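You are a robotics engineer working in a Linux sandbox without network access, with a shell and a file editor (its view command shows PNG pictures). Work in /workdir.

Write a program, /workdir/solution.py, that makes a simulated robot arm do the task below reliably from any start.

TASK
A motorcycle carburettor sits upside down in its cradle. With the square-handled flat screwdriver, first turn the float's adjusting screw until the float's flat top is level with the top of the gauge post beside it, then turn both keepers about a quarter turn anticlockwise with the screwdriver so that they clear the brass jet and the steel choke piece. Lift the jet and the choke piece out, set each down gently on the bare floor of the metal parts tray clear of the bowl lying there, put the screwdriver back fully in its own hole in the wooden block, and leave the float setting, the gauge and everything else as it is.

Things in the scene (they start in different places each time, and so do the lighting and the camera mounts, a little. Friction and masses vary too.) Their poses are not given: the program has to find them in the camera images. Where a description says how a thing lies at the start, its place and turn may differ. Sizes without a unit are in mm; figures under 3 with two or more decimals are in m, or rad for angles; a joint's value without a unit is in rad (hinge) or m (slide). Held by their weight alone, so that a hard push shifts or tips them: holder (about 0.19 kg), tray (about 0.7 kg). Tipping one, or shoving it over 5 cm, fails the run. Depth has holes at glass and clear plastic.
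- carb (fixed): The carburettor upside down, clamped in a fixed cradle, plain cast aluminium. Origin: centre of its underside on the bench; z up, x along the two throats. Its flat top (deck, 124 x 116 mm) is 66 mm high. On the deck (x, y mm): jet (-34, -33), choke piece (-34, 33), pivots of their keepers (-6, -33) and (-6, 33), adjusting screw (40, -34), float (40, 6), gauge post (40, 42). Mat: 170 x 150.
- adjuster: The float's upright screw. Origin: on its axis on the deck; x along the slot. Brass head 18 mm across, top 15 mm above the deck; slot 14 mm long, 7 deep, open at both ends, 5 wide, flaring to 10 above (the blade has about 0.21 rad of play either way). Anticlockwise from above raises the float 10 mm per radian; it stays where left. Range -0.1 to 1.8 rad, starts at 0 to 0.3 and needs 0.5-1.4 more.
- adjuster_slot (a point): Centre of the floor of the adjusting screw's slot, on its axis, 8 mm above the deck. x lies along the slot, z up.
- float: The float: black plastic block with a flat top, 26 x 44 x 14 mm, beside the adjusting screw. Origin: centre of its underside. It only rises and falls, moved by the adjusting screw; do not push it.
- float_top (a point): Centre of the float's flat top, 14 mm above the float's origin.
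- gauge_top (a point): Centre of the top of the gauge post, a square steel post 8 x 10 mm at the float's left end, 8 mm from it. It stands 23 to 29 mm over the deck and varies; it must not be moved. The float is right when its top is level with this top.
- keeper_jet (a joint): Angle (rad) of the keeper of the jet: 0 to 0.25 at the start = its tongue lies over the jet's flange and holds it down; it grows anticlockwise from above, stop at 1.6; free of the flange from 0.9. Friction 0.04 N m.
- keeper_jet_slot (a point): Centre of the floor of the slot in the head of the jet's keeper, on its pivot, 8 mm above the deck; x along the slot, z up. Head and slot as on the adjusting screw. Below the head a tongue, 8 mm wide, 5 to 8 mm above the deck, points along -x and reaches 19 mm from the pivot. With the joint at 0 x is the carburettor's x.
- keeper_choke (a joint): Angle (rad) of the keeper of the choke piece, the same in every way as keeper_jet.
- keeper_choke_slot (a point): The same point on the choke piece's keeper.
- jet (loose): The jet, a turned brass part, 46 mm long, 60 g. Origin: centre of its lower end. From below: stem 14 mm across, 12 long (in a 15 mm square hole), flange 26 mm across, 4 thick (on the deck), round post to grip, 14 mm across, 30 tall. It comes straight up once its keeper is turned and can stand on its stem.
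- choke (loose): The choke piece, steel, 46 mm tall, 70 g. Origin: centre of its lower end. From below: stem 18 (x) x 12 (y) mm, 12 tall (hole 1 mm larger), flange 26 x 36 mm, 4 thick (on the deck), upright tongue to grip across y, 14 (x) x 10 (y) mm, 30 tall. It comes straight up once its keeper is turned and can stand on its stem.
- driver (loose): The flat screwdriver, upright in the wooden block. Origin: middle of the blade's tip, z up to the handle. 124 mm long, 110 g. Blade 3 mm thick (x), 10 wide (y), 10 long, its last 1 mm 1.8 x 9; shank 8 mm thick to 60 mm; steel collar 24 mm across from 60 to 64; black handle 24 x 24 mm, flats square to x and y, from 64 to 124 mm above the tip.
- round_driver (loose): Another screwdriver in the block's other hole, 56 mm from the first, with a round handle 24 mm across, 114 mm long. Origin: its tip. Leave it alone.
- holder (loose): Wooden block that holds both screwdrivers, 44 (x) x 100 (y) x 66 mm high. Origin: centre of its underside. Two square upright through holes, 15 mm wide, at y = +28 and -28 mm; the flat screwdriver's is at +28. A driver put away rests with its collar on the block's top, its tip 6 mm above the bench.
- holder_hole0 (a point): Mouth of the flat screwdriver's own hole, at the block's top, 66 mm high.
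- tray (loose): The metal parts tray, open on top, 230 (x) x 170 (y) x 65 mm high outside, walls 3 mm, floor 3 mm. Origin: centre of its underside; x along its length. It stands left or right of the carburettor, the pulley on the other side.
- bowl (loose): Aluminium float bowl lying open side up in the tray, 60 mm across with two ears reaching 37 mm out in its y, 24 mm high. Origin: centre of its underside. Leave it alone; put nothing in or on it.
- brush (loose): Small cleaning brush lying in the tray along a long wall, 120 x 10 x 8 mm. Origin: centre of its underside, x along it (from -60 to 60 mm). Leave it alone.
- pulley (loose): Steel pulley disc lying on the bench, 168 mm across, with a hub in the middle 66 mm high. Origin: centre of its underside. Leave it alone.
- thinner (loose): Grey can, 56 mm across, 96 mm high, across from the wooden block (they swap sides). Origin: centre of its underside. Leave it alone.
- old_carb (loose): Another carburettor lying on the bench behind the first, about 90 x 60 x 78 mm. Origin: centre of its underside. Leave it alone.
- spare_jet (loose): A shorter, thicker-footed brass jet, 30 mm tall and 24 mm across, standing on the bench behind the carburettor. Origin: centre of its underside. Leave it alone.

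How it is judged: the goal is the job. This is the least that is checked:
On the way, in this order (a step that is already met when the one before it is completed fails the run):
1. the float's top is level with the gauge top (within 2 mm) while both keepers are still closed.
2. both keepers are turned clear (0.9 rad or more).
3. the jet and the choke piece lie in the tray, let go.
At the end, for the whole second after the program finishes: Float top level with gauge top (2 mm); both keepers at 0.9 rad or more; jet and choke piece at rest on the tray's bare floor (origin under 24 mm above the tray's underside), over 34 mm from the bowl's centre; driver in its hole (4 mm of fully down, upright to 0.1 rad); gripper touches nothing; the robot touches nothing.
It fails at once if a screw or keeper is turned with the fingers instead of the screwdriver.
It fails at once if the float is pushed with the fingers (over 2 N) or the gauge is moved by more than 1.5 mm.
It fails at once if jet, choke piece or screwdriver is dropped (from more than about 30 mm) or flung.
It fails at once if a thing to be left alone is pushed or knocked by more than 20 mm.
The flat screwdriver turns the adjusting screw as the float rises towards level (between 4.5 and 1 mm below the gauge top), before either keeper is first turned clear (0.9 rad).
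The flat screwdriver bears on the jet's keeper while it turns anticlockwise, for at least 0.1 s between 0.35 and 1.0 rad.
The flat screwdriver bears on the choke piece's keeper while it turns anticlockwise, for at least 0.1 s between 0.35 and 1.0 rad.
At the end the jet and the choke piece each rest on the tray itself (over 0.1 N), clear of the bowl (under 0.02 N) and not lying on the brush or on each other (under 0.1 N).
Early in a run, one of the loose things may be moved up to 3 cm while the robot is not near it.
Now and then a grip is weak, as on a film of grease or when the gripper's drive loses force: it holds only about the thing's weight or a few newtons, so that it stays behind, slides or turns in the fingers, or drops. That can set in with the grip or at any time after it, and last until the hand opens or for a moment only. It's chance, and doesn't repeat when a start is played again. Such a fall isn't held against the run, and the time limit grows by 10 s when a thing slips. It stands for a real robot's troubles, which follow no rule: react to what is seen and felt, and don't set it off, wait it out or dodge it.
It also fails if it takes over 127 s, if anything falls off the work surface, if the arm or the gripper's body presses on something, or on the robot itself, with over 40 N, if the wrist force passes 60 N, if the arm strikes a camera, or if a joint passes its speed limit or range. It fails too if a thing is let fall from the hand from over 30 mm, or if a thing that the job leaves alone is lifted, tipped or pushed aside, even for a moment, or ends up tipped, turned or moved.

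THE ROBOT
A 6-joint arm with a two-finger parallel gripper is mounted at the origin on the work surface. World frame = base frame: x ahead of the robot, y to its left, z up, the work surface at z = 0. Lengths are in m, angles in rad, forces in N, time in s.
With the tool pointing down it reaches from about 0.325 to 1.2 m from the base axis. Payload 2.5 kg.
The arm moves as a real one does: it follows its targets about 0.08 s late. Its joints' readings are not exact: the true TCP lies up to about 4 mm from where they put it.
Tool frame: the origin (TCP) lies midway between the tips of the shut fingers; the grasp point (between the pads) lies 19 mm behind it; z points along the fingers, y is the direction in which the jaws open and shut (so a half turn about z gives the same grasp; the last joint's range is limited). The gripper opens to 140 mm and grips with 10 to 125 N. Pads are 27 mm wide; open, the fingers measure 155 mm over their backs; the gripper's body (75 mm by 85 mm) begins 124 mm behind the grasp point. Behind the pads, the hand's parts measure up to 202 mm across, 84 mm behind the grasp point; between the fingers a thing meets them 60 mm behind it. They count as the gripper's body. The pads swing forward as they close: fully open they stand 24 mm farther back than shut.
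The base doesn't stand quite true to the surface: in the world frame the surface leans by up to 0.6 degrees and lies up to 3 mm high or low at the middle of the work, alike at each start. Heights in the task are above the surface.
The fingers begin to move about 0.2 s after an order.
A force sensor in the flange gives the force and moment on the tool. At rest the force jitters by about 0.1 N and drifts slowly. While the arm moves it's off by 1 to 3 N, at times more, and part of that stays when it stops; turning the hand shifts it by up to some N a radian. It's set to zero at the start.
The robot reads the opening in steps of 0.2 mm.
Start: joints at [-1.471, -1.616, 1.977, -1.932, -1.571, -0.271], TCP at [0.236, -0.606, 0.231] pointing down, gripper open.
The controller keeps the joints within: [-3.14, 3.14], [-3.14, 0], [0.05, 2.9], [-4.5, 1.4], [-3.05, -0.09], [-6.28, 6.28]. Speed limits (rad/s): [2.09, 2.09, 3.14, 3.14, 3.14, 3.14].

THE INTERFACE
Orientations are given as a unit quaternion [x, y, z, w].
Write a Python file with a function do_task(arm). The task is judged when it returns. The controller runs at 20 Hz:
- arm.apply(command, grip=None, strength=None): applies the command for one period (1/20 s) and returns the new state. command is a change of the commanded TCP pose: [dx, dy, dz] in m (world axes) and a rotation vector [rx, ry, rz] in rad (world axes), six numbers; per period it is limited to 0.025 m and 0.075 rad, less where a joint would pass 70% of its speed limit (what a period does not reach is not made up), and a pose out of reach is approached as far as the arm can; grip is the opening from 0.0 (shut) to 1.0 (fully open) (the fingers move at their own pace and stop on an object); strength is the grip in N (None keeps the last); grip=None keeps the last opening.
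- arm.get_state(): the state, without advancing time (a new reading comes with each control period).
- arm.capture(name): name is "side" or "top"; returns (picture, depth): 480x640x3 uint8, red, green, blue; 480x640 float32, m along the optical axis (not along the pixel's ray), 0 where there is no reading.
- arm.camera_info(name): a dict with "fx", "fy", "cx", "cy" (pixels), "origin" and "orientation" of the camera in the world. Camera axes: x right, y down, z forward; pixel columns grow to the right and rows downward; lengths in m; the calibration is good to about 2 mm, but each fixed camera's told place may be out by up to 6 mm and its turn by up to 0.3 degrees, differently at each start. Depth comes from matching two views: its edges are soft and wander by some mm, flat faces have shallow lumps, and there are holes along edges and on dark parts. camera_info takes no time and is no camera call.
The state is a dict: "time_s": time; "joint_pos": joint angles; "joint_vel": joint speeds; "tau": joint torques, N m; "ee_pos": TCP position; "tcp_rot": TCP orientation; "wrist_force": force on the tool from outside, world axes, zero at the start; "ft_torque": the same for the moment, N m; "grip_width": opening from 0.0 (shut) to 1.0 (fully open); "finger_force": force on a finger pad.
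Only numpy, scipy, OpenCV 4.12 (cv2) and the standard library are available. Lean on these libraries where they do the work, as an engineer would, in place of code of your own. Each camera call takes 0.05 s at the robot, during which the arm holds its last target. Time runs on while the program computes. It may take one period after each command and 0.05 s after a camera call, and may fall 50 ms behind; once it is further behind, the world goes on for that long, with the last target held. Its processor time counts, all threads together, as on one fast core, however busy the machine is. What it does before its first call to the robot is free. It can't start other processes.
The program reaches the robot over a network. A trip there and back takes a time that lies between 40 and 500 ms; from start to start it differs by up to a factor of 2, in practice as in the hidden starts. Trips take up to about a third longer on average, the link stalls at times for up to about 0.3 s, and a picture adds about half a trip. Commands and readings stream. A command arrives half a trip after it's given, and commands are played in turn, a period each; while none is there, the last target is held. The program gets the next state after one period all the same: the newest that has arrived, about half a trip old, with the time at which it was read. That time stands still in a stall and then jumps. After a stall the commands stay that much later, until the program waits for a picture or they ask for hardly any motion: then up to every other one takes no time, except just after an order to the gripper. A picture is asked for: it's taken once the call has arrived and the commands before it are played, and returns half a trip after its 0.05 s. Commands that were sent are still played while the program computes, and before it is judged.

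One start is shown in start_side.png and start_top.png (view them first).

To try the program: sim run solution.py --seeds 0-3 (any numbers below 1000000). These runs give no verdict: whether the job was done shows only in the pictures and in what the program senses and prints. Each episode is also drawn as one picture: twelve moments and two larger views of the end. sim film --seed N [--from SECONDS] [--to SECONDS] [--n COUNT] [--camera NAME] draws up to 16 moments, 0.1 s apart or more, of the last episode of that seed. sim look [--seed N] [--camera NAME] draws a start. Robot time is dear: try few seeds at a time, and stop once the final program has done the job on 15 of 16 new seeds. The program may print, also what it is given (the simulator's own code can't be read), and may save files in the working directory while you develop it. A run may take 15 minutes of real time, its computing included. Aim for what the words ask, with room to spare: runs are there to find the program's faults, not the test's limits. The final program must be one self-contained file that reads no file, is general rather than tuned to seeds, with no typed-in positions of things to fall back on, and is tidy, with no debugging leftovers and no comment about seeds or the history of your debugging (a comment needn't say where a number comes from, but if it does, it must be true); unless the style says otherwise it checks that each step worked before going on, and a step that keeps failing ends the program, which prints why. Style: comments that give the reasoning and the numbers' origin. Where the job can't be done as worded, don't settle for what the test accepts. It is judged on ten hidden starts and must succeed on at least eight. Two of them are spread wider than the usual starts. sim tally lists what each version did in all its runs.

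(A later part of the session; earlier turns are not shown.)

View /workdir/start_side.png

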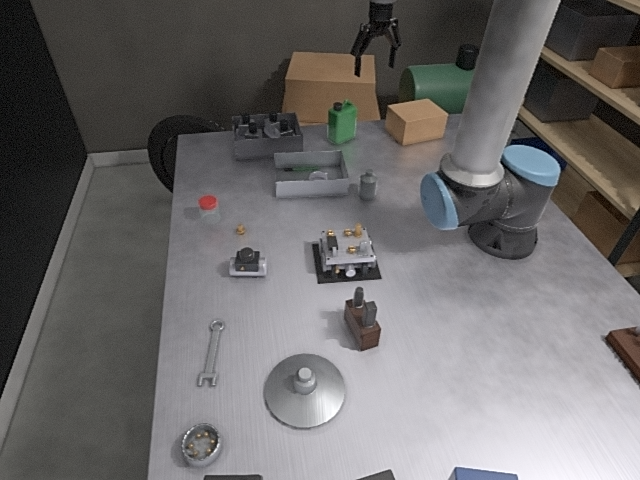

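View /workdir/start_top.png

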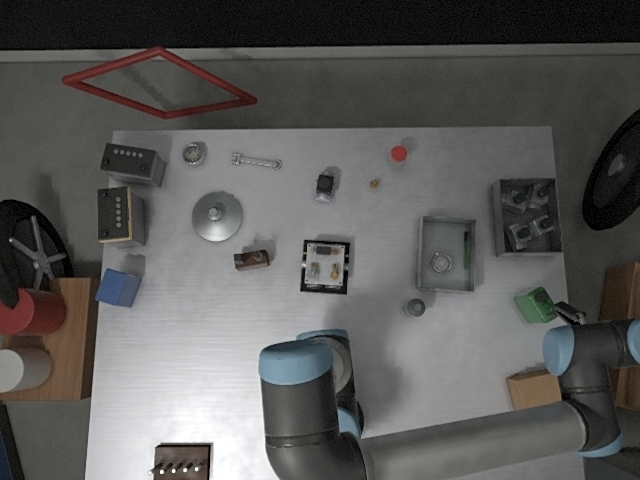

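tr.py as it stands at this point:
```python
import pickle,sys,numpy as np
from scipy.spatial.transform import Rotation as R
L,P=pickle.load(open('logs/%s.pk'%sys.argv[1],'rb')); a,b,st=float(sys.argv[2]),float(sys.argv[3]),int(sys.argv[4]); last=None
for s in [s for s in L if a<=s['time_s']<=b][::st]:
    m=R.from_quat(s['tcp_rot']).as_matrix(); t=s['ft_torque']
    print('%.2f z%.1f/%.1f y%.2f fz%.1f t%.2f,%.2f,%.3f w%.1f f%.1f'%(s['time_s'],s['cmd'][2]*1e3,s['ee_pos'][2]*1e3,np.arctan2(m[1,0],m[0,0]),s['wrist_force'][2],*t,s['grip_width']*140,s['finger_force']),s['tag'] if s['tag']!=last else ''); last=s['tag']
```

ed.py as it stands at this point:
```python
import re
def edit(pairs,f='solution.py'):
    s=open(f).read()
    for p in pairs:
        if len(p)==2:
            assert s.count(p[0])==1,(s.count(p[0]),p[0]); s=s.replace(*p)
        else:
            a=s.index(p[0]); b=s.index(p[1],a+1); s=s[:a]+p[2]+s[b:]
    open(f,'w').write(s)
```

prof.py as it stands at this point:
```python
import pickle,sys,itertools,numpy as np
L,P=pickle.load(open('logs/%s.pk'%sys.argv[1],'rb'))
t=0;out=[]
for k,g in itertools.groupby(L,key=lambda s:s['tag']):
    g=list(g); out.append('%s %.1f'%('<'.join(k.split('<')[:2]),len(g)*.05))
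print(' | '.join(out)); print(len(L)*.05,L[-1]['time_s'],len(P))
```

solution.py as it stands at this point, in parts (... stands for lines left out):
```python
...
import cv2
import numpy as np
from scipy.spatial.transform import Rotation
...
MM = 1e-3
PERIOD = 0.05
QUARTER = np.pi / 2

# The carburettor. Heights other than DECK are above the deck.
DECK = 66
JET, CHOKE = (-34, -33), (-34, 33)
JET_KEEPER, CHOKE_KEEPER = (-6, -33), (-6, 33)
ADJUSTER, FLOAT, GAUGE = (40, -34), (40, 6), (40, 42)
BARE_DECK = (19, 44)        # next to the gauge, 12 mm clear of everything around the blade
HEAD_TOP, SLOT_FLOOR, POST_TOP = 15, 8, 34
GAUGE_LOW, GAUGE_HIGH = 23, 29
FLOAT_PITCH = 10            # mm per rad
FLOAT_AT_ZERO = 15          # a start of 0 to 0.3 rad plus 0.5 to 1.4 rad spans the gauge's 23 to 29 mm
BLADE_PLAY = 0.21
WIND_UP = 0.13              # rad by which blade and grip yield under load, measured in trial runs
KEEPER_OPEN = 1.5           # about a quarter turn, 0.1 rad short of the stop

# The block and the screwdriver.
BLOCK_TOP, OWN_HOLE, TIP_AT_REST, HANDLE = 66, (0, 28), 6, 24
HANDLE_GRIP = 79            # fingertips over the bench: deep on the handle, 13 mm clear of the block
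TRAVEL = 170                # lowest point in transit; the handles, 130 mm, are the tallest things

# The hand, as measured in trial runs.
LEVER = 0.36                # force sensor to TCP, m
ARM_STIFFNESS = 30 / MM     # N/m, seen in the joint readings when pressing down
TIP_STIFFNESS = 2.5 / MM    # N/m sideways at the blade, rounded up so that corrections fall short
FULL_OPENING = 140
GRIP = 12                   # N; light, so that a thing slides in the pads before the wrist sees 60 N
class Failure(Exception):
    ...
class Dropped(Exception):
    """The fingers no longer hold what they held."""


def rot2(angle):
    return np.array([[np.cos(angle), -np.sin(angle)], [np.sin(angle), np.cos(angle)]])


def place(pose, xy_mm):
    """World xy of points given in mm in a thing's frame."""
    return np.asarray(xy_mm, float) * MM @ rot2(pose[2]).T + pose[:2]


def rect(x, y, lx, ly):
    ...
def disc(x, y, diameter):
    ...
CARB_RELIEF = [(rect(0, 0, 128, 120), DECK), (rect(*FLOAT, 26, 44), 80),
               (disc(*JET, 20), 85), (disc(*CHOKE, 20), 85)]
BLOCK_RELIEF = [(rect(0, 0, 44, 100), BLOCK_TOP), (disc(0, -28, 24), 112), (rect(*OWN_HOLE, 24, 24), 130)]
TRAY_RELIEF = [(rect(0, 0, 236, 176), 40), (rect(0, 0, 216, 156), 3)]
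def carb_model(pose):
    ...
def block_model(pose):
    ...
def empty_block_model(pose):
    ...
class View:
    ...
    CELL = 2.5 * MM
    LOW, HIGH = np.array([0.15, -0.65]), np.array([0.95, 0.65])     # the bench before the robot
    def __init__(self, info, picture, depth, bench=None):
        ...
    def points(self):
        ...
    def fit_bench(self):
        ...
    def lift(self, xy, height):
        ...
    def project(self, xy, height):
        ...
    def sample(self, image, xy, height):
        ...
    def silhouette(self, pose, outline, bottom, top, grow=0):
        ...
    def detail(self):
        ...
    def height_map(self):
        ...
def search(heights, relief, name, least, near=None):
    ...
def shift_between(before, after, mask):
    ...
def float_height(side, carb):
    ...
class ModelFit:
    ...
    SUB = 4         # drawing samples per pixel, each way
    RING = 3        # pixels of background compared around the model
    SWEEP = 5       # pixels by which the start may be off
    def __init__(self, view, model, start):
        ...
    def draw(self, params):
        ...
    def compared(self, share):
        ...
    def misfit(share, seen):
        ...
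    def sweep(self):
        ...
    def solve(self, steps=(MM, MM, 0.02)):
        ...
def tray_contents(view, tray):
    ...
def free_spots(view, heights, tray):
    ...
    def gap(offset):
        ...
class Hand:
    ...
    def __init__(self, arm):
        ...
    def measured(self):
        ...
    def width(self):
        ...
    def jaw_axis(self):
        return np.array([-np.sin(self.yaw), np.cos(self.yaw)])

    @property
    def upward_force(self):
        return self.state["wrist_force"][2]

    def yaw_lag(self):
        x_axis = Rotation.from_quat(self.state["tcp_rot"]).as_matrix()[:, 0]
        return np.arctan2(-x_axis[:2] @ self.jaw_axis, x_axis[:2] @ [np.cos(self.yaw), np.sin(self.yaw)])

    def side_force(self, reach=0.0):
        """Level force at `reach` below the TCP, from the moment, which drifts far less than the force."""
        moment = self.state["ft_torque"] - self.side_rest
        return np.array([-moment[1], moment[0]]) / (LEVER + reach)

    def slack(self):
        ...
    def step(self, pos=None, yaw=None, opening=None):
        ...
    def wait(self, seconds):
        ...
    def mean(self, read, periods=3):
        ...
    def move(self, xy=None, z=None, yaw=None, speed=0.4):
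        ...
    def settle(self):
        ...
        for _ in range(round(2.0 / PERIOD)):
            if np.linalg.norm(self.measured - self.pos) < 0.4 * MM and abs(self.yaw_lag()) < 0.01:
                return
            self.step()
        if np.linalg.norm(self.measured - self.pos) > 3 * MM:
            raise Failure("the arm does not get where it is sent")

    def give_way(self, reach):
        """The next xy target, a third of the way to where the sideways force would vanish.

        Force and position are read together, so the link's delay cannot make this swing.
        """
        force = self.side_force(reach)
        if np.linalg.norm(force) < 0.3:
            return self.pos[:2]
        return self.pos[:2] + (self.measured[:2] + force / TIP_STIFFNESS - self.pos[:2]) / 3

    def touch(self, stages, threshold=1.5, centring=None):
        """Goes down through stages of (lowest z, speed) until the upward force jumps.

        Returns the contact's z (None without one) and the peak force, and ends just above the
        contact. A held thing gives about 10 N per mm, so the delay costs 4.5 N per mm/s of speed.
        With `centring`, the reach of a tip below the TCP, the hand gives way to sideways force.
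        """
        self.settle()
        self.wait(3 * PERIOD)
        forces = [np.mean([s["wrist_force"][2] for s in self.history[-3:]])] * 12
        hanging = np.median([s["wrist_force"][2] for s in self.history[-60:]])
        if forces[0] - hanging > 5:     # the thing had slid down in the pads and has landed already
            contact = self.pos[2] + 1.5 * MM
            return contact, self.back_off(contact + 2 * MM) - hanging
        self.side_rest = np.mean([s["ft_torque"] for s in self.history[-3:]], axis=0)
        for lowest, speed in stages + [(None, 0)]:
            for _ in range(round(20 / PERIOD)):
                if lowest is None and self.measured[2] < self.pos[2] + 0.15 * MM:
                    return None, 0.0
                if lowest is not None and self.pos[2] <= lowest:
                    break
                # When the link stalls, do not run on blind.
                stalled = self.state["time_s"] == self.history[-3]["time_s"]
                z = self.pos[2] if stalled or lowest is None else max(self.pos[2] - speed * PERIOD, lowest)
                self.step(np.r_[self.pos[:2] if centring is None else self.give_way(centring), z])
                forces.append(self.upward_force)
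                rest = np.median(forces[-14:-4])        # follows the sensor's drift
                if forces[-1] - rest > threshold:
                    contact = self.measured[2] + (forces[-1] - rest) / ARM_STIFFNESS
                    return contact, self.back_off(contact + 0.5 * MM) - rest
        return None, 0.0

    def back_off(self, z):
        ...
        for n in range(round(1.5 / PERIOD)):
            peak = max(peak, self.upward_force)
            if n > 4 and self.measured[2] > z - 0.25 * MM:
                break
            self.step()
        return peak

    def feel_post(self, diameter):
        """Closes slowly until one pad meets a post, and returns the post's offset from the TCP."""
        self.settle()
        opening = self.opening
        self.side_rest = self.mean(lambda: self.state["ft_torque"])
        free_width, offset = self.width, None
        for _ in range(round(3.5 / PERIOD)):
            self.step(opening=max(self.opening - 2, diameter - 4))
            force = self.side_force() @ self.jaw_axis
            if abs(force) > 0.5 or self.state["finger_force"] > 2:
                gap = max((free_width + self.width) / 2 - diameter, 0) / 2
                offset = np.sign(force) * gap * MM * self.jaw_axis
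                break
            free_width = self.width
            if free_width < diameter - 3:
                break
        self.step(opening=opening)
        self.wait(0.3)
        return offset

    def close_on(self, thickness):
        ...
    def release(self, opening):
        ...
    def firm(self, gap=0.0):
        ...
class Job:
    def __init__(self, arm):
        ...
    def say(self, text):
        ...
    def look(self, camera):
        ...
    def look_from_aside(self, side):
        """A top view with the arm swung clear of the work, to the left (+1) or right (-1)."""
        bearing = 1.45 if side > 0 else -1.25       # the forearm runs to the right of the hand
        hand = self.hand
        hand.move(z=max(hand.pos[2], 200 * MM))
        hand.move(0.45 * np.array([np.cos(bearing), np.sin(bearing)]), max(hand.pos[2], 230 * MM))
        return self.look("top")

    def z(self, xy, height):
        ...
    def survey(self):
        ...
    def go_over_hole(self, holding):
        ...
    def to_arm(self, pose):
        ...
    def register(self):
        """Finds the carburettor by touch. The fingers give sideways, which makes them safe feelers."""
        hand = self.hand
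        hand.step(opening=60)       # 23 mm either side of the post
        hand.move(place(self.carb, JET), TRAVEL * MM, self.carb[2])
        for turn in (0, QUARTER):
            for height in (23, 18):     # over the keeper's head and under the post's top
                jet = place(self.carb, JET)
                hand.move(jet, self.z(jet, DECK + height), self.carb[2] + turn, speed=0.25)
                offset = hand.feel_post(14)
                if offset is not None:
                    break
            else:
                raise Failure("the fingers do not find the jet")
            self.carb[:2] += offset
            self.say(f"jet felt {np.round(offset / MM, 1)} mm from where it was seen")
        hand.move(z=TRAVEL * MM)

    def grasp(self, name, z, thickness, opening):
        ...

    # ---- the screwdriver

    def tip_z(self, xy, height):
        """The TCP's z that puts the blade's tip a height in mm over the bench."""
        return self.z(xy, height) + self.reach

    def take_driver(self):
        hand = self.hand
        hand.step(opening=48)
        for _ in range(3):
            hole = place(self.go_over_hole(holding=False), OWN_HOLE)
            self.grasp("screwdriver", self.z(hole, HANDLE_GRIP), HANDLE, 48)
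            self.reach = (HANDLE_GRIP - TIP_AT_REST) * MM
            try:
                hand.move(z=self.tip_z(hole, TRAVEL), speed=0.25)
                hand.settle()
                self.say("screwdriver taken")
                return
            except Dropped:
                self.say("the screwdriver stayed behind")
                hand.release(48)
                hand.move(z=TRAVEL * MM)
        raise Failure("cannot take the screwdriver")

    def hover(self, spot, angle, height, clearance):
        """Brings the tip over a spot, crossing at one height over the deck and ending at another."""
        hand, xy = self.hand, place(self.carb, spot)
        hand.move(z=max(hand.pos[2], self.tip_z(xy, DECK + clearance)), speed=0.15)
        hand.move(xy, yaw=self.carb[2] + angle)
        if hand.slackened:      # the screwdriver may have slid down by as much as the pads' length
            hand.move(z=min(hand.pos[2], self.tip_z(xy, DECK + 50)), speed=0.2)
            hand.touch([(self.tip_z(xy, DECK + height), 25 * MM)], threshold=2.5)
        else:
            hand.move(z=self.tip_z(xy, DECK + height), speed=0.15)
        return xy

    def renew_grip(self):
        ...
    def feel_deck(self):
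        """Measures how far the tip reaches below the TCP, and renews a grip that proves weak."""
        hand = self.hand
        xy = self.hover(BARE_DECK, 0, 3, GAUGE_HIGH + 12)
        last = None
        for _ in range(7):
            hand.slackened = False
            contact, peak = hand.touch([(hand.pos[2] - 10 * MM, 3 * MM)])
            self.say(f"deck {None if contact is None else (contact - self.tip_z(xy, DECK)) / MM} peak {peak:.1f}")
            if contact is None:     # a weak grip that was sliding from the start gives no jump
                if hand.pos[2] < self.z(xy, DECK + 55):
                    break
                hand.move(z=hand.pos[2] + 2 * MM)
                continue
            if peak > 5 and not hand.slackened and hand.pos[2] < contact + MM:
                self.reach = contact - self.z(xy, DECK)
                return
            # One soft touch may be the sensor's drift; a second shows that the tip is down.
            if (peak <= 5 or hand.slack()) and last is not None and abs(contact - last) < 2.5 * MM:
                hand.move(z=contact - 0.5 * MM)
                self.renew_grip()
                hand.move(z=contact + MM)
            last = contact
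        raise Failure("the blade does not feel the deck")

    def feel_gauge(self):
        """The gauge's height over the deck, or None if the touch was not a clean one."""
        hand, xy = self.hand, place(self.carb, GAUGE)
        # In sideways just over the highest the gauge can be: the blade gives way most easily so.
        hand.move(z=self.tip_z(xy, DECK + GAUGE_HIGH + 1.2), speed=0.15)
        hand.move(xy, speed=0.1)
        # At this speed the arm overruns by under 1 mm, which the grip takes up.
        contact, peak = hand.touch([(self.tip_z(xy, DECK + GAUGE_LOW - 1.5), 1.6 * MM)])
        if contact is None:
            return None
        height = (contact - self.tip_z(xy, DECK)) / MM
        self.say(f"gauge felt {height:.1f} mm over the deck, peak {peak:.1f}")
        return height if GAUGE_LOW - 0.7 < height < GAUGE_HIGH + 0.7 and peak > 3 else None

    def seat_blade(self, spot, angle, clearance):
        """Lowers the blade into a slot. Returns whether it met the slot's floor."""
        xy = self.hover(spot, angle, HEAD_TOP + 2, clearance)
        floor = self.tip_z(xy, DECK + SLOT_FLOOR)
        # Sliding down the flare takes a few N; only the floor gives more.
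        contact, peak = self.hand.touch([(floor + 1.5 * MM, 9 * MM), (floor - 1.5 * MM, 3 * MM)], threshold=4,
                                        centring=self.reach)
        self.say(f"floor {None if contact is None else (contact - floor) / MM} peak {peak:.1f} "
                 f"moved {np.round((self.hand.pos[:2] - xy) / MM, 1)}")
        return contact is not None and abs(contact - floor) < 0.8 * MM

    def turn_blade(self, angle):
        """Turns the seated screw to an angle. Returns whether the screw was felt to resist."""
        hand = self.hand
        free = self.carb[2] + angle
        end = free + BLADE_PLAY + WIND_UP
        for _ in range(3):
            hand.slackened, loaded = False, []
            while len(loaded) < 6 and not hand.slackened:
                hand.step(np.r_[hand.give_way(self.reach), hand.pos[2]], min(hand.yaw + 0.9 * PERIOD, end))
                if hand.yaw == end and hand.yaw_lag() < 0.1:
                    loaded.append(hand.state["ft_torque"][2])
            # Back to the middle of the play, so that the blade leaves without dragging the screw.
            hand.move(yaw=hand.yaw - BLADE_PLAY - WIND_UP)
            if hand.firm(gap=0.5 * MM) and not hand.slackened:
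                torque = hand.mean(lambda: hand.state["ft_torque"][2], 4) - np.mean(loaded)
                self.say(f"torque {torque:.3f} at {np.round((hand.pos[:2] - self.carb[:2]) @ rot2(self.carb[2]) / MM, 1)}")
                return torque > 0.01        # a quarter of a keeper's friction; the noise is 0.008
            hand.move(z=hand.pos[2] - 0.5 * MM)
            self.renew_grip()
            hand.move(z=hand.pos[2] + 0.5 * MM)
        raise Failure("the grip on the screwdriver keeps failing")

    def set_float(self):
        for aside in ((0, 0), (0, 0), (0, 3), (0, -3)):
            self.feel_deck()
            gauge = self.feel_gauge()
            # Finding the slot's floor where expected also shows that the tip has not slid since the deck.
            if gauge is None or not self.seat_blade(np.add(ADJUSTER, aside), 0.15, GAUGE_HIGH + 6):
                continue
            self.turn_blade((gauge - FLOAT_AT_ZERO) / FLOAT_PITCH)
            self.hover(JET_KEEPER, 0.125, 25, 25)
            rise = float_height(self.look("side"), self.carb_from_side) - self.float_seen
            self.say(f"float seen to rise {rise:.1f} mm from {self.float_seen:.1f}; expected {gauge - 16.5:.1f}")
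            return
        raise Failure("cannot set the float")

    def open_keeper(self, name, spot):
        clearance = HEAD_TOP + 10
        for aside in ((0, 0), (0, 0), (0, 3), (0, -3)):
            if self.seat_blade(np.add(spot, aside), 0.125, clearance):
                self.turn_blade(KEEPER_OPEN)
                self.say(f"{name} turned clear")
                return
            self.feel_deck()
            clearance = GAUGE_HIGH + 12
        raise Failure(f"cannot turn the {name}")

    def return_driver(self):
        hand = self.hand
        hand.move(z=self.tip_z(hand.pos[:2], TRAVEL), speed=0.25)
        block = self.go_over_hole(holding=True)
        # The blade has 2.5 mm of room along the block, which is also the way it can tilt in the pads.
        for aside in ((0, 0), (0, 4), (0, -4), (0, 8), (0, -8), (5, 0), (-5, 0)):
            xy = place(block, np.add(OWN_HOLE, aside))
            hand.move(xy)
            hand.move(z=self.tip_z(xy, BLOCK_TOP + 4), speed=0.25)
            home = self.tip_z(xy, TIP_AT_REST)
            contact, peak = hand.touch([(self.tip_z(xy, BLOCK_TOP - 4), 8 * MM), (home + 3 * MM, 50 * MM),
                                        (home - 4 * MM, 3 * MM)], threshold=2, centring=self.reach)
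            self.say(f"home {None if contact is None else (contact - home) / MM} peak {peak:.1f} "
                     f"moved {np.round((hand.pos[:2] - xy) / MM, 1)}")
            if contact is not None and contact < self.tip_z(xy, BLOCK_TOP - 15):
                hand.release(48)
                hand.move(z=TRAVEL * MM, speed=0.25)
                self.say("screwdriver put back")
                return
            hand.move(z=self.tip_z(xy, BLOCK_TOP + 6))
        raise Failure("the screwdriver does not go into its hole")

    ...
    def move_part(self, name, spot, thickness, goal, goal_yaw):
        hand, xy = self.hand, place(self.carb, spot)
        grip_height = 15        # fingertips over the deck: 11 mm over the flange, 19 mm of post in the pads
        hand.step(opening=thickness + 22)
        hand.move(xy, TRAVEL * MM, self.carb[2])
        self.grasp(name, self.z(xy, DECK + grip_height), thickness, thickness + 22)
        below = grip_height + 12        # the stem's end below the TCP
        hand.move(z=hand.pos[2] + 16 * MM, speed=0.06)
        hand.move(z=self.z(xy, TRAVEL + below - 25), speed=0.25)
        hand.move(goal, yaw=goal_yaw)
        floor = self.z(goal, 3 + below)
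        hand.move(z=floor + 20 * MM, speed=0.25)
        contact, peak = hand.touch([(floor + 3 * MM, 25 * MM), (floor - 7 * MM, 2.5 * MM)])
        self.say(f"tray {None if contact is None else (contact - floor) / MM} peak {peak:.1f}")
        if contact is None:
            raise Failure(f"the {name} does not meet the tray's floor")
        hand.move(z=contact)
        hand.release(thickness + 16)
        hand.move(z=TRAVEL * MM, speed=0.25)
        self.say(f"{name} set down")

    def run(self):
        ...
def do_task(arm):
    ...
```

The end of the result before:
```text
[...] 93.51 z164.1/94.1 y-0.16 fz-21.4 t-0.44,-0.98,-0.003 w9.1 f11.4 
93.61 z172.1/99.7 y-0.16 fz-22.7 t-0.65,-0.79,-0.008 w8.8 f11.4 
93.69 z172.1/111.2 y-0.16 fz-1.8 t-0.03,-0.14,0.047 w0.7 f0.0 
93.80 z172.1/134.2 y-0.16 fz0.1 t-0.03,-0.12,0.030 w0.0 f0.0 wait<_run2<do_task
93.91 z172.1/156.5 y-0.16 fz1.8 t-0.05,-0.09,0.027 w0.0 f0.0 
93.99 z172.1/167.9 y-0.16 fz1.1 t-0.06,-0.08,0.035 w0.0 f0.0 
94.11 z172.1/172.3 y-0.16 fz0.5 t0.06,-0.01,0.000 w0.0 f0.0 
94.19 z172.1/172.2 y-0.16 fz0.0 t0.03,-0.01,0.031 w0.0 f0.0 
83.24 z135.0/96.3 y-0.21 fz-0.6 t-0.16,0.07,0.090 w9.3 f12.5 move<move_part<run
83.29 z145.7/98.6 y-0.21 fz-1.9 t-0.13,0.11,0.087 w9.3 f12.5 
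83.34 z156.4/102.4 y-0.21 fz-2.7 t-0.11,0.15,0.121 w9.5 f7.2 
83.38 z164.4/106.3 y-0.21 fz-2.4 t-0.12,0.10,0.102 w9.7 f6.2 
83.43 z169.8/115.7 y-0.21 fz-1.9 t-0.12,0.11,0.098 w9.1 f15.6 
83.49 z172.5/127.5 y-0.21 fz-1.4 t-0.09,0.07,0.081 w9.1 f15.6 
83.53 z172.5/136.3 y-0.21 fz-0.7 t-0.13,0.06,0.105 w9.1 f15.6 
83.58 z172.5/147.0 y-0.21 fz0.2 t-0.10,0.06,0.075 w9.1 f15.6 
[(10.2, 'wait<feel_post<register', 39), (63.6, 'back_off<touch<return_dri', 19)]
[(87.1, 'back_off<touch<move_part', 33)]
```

```bash
cd /workdir; python3 tr.py 0.23977 9.7 10.6 1; python3 - <<'E'
from ed import edit
edit([
("GRIP = 12  ","GRIP = 15  "),
("BARE_DECK = (19, 44)        # next to the gauge, 12 mm clear of everything around the blade\n",
 "BARE_DECK = (19, 42)        # between the choke piece's keeper and the gauge, 12 mm clear of each\nDECK_EDGE = 58              # y of the deck's left side\n"),
("HANDLE_GRIP = 79 ","BLADE_WIDTH = 10\nHANDLE_GRIP = 79 "),
("    def give_way(","    def touch(",'''    def give_way(self, reach):
        """An xy step that goes a third of the way to where the force along the jaws would vanish.

        Force and position are read together, so the link's delay cannot make this swing. There
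        is no giving way along the blade, which would let it creep out of a slot's open end.
        """
        force = self.side_force(reach) @ self.jaw_axis
        if abs(force) < 0.3:
            return np.zeros(2)
        ahead = (self.goals[-DELAY] - self.goals[-1]) @ self.jaw_axis
        return self.jaw_axis * (force / TIP_STIFFNESS + ahead) / 3

'''),
])
edit([("    def give_way(","    def touch(",'''    def give_way(self, reach):
        """An xy step that eases the force along the jaws, at a rate the link's delay cannot upset.

        There is no giving way along the blade, which would let it creep out of a slot's open end.
        """
        force = self.side_force(reach) @ self.jaw_axis
        return self.jaw_axis * (abs(force) > 0.3) * force / TIP_STIFFNESS * PERIOD / 0.7

'''),
("self.step(np.r_[self.pos[:2] if centring is None else self.give_way(centring), z])","self.step(np.r_[self.pos[:2] + (0 if centring is None else self.give_way(centring)), z])"),
("    def yaw_lag(self):","    def side_force",'''    def yaw_lag(self):
        x_axis = Rotation.from_quat(self.state["tcp_rot"]).as_matrix()[:2, 0]
        return np.arctan2(-x_axis @ self.jaw_axis, x_axis @ heading(self.yaw))

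'''),
("        return np.array([-np.sin(self.yaw), np.cos(self.yaw)])\n","        return heading(self.yaw + QUARTER)\n"),
("def place(pose","def heading(angle):\n    return np.array([np.cos(angle), np.sin(angle)])\n\n\ndef place(pose"),
("hand.move(0.45 * np.array([np.cos(bearing), np.sin(bearing)]),","hand.move(0.45 * heading(bearing),"),
("    def feel_post(self",'''    def feel_wall(self, direction, travel, reach):
        """Moves a held tip sideways into a wall and back. Returns the TCP's xy as it comes free.

        The tip may swing a little in the pads while it presses, so only the way back counts.
        """
        self.settle()
        self.side_rest = self.mean(lambda: self.state["ft_torque"])
        start = self.pos[:2]
        for _ in range(round(travel / (5 * MM * PERIOD)) + 12):
            if -self.side_force(reach) @ direction > 0.5:
                break
            going = (self.pos[:2] - start) @ direction < travel
            self.step(self.pos + np.r_[direction, 0] * going * 5 * MM * PERIOD)
        else:
            return None
        for _ in range(round(3 / PERIOD)):
            self.step(self.pos - np.r_[direction, 0] * 5 * MM * PERIOD)
            if -self.side_force(reach) @ direction < 0.3:
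                return self.measured[:2]
        return None

    def feel_post(self'''),
("            self.reach = (HANDLE_GRIP - TIP_AT_REST) * MM\n","            self.reach, self.off_centre = (HANDLE_GRIP - TIP_AT_REST) * MM, 0.0\n"),
("    def take_driver(self):",'''    def tip_xy(self, xy, yaw):
        """The TCP's xy that puts the middle of the blade over a point."""
        return xy - self.off_centre * heading(yaw)

    def take_driver(self):'''),
("        hand.move(xy, yaw=self.carb[2] + angle)\n","        hand.move(self.tip_xy(xy, self.carb[2] + angle), yaw=self.carb[2] + angle)\n"),
("self.hover(BARE_DECK, 0, 3,","self.hover(BARE_DECK, QUARTER, 3,"),
("    def feel_gauge(self):",'''    def feel_edge(self):
        """Measures how far the blade sits off the TCP along the pads, against the deck's side.

        The jaws centre the handle one way only; the other way it can be several mm out.
        """
        hand, outward = self.hand, heading(self.carb[2] + QUARTER)
        touching = place(self.carb, (BARE_DECK[0], DECK_EDGE + BLADE_WIDTH / 2))
        hand.move(z=self.tip_z(touching, DECK + 3))
        hand.move(self.tip_xy(touching, hand.yaw) + 8 * MM * outward)
        hand.move(z=self.tip_z(touching, DECK - 4))
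        free = hand.feel_wall(-outward, 17 * MM, self.reach)
        if free is None:
            raise Failure("the blade does not feel the deck's side")
        self.off_centre = (touching - free) @ outward
        self.say(f"blade {self.off_centre / MM:.1f} mm off centre")

    def feel_gauge(self):'''),
("        hand.move(xy, speed=0.1)\n","        hand.move(self.tip_xy(xy, hand.yaw), speed=0.1)\n"),
("{np.round((self.hand.pos[:2] - xy) / MM, 1)}\")\n        return contact is","{np.round((self.hand.pos[:2] - self.tip_xy(xy, self.hand.yaw)) / MM, 1)}\")\n        return contact is"),
("    def turn_blade","    def return_driver",'''    def turn_blade(self, angle):
        """Turns the seated screw to an angle. Returns whether the blade stayed in the slot.

        A blade that ends on the floor, on the screw's axis and free of sideways force, can only
        be in the slot, so the screw has followed it.
        """
        hand = self.hand
        end = self.carb[2] + angle + BLADE_PLAY + WIND_UP
        axis = hand.pos[:2] + self.off_centre * heading(hand.yaw)
        start = axis.copy()

        def turn_to(goal, rate):
            yaw = hand.yaw + np.clip(goal - hand.yaw, -rate * PERIOD, rate * PERIOD)
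            axis[:] += hand.give_way(self.reach)
            hand.step(np.r_[self.tip_xy(axis, yaw), hand.pos[2]], yaw)

        for _ in range(3):
            hand.slackened = False
            while not hand.slackened and hand.yaw < end - 1e-6:
                turn_to(end, 0.9)
            for _ in range(4):      # the arm follows late and the screw later
                turn_to(hand.yaw, 0)
            # Back to the middle of the play, so that the blade leaves without dragging the screw.
            middle = hand.yaw - BLADE_PLAY - WIND_UP
            while hand.yaw > middle + 1e-6:
                turn_to(middle, 1.2)
            if hand.firm(gap=0.5 * MM) and not hand.slackened:
                force = np.linalg.norm(hand.mean(lambda: hand.side_force(self.reach), 2))
                self.say(f"force {force:.1f} at {np.round((axis - self.carb[:2]) @ rot2(self.carb[2]) / MM, 1)}")
                return force < 2.5 and np.linalg.norm(axis - start) < 3.5 * MM
            hand.move(z=hand.pos[2] - 0.5 * MM)
            self.renew_grip()
            hand.move(z=hand.pos[2] + 0.5 * MM)
        raise Failure("the grip on the screwdriver keeps failing")

    def set_float(self):
        slot = 0.15     # the middle of the starting range, which the blade's play spans
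        for aside in ((0, 0), (0, 0), (0, 3), (0, -3)):
            self.feel_deck()
            self.feel_edge()
            gauge = self.feel_gauge()
            # Finding the slot's floor where expected also shows that the tip has not slid since the deck.
            if gauge is None or not self.seat_blade(np.add(ADJUSTER, aside), slot, GAUGE_HIGH + 6):
                continue
            stayed = self.turn_blade((gauge - FLOAT_AT_ZERO) / FLOAT_PITCH)
            self.hover(JET_KEEPER, 0.125, 25, 25)
            seen = float_height(self.look("side"), self.carb_from_side)
            self.say(f"float seen {seen:.1f} mm from {self.float_seen:.1f}; {stayed}")
            return
        raise Failure("cannot set the float")

    def open_keeper(self, name, spot):
        clearance = HEAD_TOP + 10
        for aside in ((0, 0), (0, 0), (0, 3), (0, -3)):
            if self.seat_blade(np.add(spot, aside), 0.125, clearance):
                self.turn_blade(KEEPER_OPEN)
                self.say(f"{name} turned clear")
                return
            self.feel_deck()
            self.feel_edge()
            clearance = GAUGE_HIGH + 12
        raise Failure(f"cannot turn the {name}")

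'''),
("        contact, peak = hand.touch([(floor + 3 * MM, 25 * MM), (floor - 7","        approach = 4 * MM if hand.slackened else 25 * MM        # after a slip it hangs lower\n        contact, peak = hand.touch([(floor + 3 * MM, approach), (floor - 7"),
])
E
cat > go.sh <<'E'
cat solution.py $2 wrap.py > dev.py; sim run dev.py --seeds $1 | sed -E 's/([0-9]\.[0-9]{2})[0-9]{6,}/\1/g; s/ +/ /g; s/ mm from where it was seen//; s/peaks .*limit\)://' | grep -v -E 'printed:|drawn, pic'
E
sh go.sh 3-4 truth.py; python3 - <<'E'
import pickle,numpy as np
L,P=pickle.load(open('/workdir/logs/0.25280.pk','rb'))
for s in [s for s in L if s['tag'].startswith('feel_wall')][::2]: print('%.1f/%.1f:%.2f'%(s['cmd'][1]*1e3,s['ee_pos'][1]*1e3,s['ft_torque'][0]/.43),end=' ')
E
```

```text
9.72 z90.1/90.1 y1.67 fz0.2 t0.01,-0.00,0.005 w36.5 f0.0 feel_post<register<run
9.76 z90.1/90.1 y1.67 fz0.0 t-0.04,-0.01,0.026 w34.7 f0.0 
9.82 z90.1/90.1 y1.67 fz1.1 t-0.08,0.50,0.025 w32.5 f0.7 
9.87 z90.1/90.1 y1.67 fz0.8 t-0.04,0.23,0.025 w30.3 f0.4 
9.93 z90.1/90.1 y1.67 fz1.4 t-0.07,0.52,0.016 w28.3 f0.8 wait<feel_post<register
9.96 z90.1/90.1 y1.67 fz3.5 t-0.18,1.26,0.011 w27.2 f1.8 
10.00 z90.1/90.1 y1.67 fz2.8 t-0.10,0.81,0.010 w26.1 f1.3 
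10.07 z90.1/90.2 y1.67 fz15.2 t-0.44,4.09,0.005 w22.8 f6.7 
10.11 z90.1/90.3 y1.67 fz20.4 t-0.65,5.97,-0.002 w21.4 f9.6 
10.18 z90.1/90.5 y1.67 fz30.3 t-0.70,8.17,-0.010 w19.0 f14.0 
10.22 z92.1/90.6 y1.67 fz29.8 t-0.66,8.20,-0.015 w18.6 f14.1 move<register<run
10.27 z98.1/90.6 y1.67 fz29.5 t-0.65,8.20,-0.030 w18.3 f14.1 
10.32 z108.1/90.6 y1.67 fz29.3 t-0.68,8.21,-0.021 w18.1 f14.1 
10.36 z122.0/90.6 y1.67 fz22.9 t-0.41,5.42,0.003 w19.0 f9.9 
10.42 z138.0/90.4 y1.67 fz-0.5 t-0.00,0.27,0.019 w32.3 f0.5 
10.47 z152.0/90.2 y1.67 fz-0.5 t-0.01,0.00,0.012 w46.9 f0.0 
10.51 z162.0/90.1 y1.67 fz-0.1 t-0.01,0.00,0.015 w55.0 f0.0 
10.57 z168.0/90.5 y1.67 fz-1.3 t-0.02,-0.04,-0.000 w59.9 f0.0 
seed 3: ran (97.55 s, 0.26 s of it while the program computed)
  {'wrist_N': 18.33, 'joint_speed': 0.48}
 log 0.25280
 6.2 s jet felt [-0. -0.]
 10.0 s jet felt [-0. 0.]
 11.8 s block shift 0.16 px, match 0.95
 14.3 s no firm grip on the screwdriver
 18.6 s screwdriver taken
 23.4 s deck -1.48 peak 9.0
 27.9 s blade 5.8 mm off centre
 32.7 s gauge felt 25.8 mm over the deck, peak 5.3
 37.3 s floor -0.42 peak 10.4 moved [ 0. -0.]
 40.0 s force 0.1 at [ 39.8 -33.9]
 41.3 s float seen 24.5 mm from 15.5; True
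 45.6 s TRUTH float 25.37 peak 3.8
 49.2 s floor -0.43 peak 10.4 moved [ 0. -0.]
 52.4 s force 0.1 at [ -6.2 -33. ]
 52.4 s jet's keeper turned clear
 56.8 s floor -0.13 peak 12.3 moved [ 0. -0.]
 60.0 s force 0.1 at [-6.3 32.9]
 60.0 s choke piece's keeper turned clear
 61.7 s block shift 0.16 px, match 0.94
 66.8 s home 1.63 peak 15.1 moved [0. 0.]
 68.0 s screwdriver put back
 81.4 s tray -0.72 peak 11.9
 82.9 s jet set down
 93.4 s tray -0.89 peak 11.1
 94.9 s choke piece set down
 force dips [(13.88, 6.3)]
seed 4: ran (110.52 s, 0.52 s of it while the program computed)
  {'wrist_N': 17.15, 'joint_speed': 0.47}
 log 0.22939
 7.2 s jet felt [0.1 0.7]
 11.3 s jet felt [ 0.6 -0.1]
 13.6 s block shift 0.25 px, match 0.86
 16.7 s no firm grip on the screwdriver
 21.5 s screwdriver taken
 27.3 s deck -0.12 peak 11.3
 30.9 s blade -0.3 mm off centre
 35.1 s gauge felt 27.4 mm over the deck, peak 6.9
 40.0 s floor 0.06 peak 13.7 moved [-0. 0.]
 43.0 s force 0.2 at [ 40.9 -34.1]
 44.4 s float seen 27.5 mm from 16.5; True
 49.3 s TRUTH float 27.02 peak 4.4
 53.2 s floor -0.08 peak 13.5 moved [0. 0.]
 56.5 s force 0.3 at [ -5. -32.6]
 56.5 s jet's keeper turned clear
 61.3 s floor -0.15 peak 12.4 moved [ 0. -0.]
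 64.7 s force 0.3 at [-4.8 33.2]
 64.7 s choke piece's keeper turned clear
 67.4 s block shift 0.11 px, match 0.87
 73.5 s home 0.27 peak 17.9 moved [0. 0.]
 74.8 s screwdriver put back
 88.8 s tray -0.35 peak 15.7
 90.4 s jet set down
 94.0 s no firm grip on the choke piece
 105.8 s tray 2.92 peak 15.9
 107.4 s choke piece set down
 force dips [(16.08, 4.4), (97.72, 6.6)]
2 run
85.9/86.1:-0.07 85.4/86.1:-0.01 84.9/86.1:-0.05 84.4/85.9:-0.03 83.9/85.4:-0.07 83.4/85.0:-0.02 82.9/84.4:-0.02 82.4/83.9:-0.02 82.0/83.5:-0.05 81.5/83.0:-0.08 81.0/82.4:-0.09 80.5/82.0:-0.01 80.0/81.5:-0.09 79.5/81.0:-0.05 79.0/80.5:-0.11 78.5/80.0:-0.05 78.0/79.6:-0.06 77.6/79.1:-0.01 77.1/78.6:-0.08 76.6/78.1:-0.00 76.1/77.6:-0.03 75.6/77.1:-0.02 75.1/76.6:-0.03 74.6/76.1:-0.05 74.1/75.6:-0.03 73.6/75.1:-0.08 73.1/74.7:-0.06 72.7/74.2:-0.06 72.2/73.6:-0.04 71.7/73.2:0.77 72.2/72.9:1.84 72.7/72.4:2.16 73.1/72.1:2.12 73.6/72.3:1.33 74.1/72.7:0.07
```

```bash
cd /workdir; python3 tr.py 0.22939 92.9 94.1 2;  python3 tr.py 0.22939 97.6 98 1; python3 tr.py 0.25280 13.5 14.4 2; python3 prof.py 0.25280 | sed -E 's/<[a-z_]+//g'; sim tally | tail -8
```

```text
92.92 z81.1/81.1 y-0.16 fz0.5 t-0.02,-0.07,0.018 w17.5 f0.0 close_on<grasp<move_part
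93.03 z81.1/81.1 y-0.16 fz0.6 t-0.02,-0.06,0.022 w11.3 f0.0 
93.12 z81.1/81.2 y-0.16 fz0.7 t0.21,-0.15,0.016 w9.3 f15.0 wait<close_on<grasp
93.21 z80.9/81.2 y-0.16 fz0.8 t0.21,-0.15,0.006 w9.3 f14.9 move<firm<grasp
93.33 z80.3/81.2 y-0.16 fz0.8 t0.22,-0.17,0.012 w9.3 f15.0 
93.42 z80.3/81.2 y-0.16 fz0.5 t0.26,-0.20,0.018 w9.5 f8.0 wait<firm<grasp
93.53 z81.1/81.2 y-0.16 fz0.2 t0.26,-0.19,0.029 w9.5 f7.7 firm<grasp<move_part
93.62 z81.1/81.1 y-0.16 fz1.4 t0.21,-0.07,0.012 w9.5 f7.7 
93.71 z81.1/80.7 y-0.16 fz1.0 t0.21,-0.13,0.019 w9.5 f7.7 
93.83 z81.1/80.4 y-0.16 fz0.6 t0.24,-0.22,0.001 w9.5 f7.7 
93.92 z81.1/80.9 y-0.16 fz-0.1 t0.28,-0.12,0.022 w9.5 f7.5 
94.01 z81.1/81.1 y-0.16 fz-0.3 t0.29,-0.15,0.013 w9.5 f7.5 release<grasp<move_part
97.62 z99.8/81.2 y-0.16 fz0.5 t0.23,-0.27,0.017 w9.3 f15.0 move<move_part<run
97.67 z105.2/81.7 y-0.16 fz-1.5 t0.39,-0.17,0.021 w9.3 f13.2 
97.72 z113.2/83.2 y-0.16 fz-0.8 t0.34,-0.15,0.033 w9.7 f6.6 
97.78 z123.9/85.5 y-0.16 fz-0.8 t0.27,-0.16,0.051 w8.8 f20.0 
97.83 z134.6/88.1 y-0.16 fz-0.6 t0.21,-0.15,0.017 w8.8 f20.0 
97.88 z145.4/91.2 y-0.16 fz-1.2 t0.17,-0.12,0.012 w8.8 f20.0 
97.92 z156.1/93.0 y-0.16 fz-1.1 t0.15,-0.12,0.046 w8.8 f20.0 
97.95 z164.1/94.6 y-0.16 fz-0.7 t0.07,-0.13,0.024 w8.8 f20.0 
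13.53 z81.8/81.8 y1.50 fz-0.7 t-0.02,0.02,-0.001 w24.8 f0.1 close_on<grasp<take_driver
13.63 z81.8/81.8 y1.50 fz-0.2 t0.00,-0.01,0.018 w23.6 f15.0 wait<close_on<grasp
13.73 z81.6/81.8 y1.50 fz0.2 t-0.01,-0.02,0.017 w23.6 f15.0 move<firm<grasp
13.82 z81.0/81.8 y1.50 fz-0.8 t0.00,0.06,0.027 w23.9 f10.1 
13.93 z81.0/81.8 y1.50 fz-0.4 t0.02,-0.03,0.005 w23.9 f5.8 wait<firm<grasp
14.03 z81.8/81.5 y1.50 fz0.1 t-0.01,0.07,0.005 w23.9 f5.8 firm<grasp<take_driver
14.12 z81.8/81.1 y1.50 fz-0.2 t-0.02,-0.02,-0.004 w23.9 f5.8 
14.23 z81.8/81.2 y1.50 fz-1.6 t-0.04,0.00,0.010 w23.9 f5.6 
14.33 z81.8/81.7 y1.50 fz-1.1 t-0.03,0.04,0.022 w23.9 f5.5 
register 0.1 | move 2.8 | settle 0.4 | mean 0.2 | feel_post 1.7 | wait 0.3 | move 1.4 | settle 0.4 | mean 0.2 | feel_post 1.7 | wait 0.3 | move 0.5 | take_driver 0.1 | move 1.2 | move 0.6 | close_on 0.9 | wait 0.1 | move 0.2 | wait 0.1 | firm 0.4 | release 0.6 | close_on 0.9 | wait 0.1 | move 0.2 | wait 0.1 | firm 1.2 | move 1.0 | settle 0.4 | move 2.1 | settle 0.4 | wait 0.2 | touch 1.8 | back_off 0.4 | move 0.6 | settle 0.4 | mean 0.2 | feel_wall 3.5 | move 0.8 | settle 0.4 | wait 0.2 | touch 3.1 | back_off 0.4 | move 1.7 | settle 0.4 | wait 0.2 | touch 1.9 | back_off 0.4 | turn_to 2.0 | move 0.2 | wait 0.1 | firm 0.4 | mean 0.1 | move 1.3 | move 0.8 | settle 0.3 | wait 0.2 | touch 2.4 | back_off 0.4 | move 0.8 | settle 0.4 | wait 0.2 | touch 1.9 | back_off 0.4 | turn_to 2.5 | move 0.2 | wait 0.1 | firm 0.4 | mean 0.1 | move 1.7 | settle 0.4 | wait 0.2 | touch 1.9 | back_off 0.4 | turn_to 2.5 | move 0.2 | wait 0.1 | firm 0.4 | mean 0.1 | move 0.6 | move 1.1 | move 0.8 | settle 0.5 | wait 0.2 | touch 3.0 | back_off 0.4 | release 0.6 | move 0.6 | move 1.8 | move_part 0.1 | move 2.2 | move 0.6 | close_on 0.9 | wait 0.1 | move 0.2 | wait 0.1 | firm 1.2 | move 2.5 | settle 0.4 | wait 0.2 | touch 2.6 | back_off 0.4 | move 0.2 | release 0.6 | move 0.9 | move_part 0.1 | move 1.1 | move 0.6 | close_on 1.0 | wait 0.1 | move 0.2 | wait 0.1 | firm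 1.2 | move 2.6 | settle 0.5 | wait 0.2 | touch 2.6 | back_off 0.4 | move 0.2 | release 0.5 | move 0.9 | settle 0.5
92.95 95.3833 8
version 3, e1.py: 1 runs, on seeds 1; peak wrist force 62 N, highest fall 0 mm, largest shift of a thing to be left alone 0 mm
version 4, e1.py: 1 runs, on seeds 1; peak wrist force 23 N, highest fall 0 mm, largest shift of a thing to be left alone 0 mm
version 5, e1.py: 1 runs, on seeds 1; peak wrist force 62 N, highest fall 0 mm, largest shift of a thing to be left alone 2 mm
version 6, e1.py: 1 runs, on seeds 1; peak wrist force 22 N, highest fall 0 mm, largest shift of a thing to be left alone 0 mm
version 7, dev.py: 2 runs, on seeds 0-1; peak wrist force 29 N, highest fall 7 mm, largest shift of a thing to be left alone 0 mm
version 8, dev.py: 4 runs, on seeds 2-5; peak wrist force 37 N, highest fall 0 mm, largest shift of a thing to be left alone 1 mm
version 9, dev.py: 2 runs, on seeds 3-4; peak wrist force 18 N, highest fall 0 mm, largest shift of a thing to be left alone 0 mm
The program as it stands hasn't run.
```

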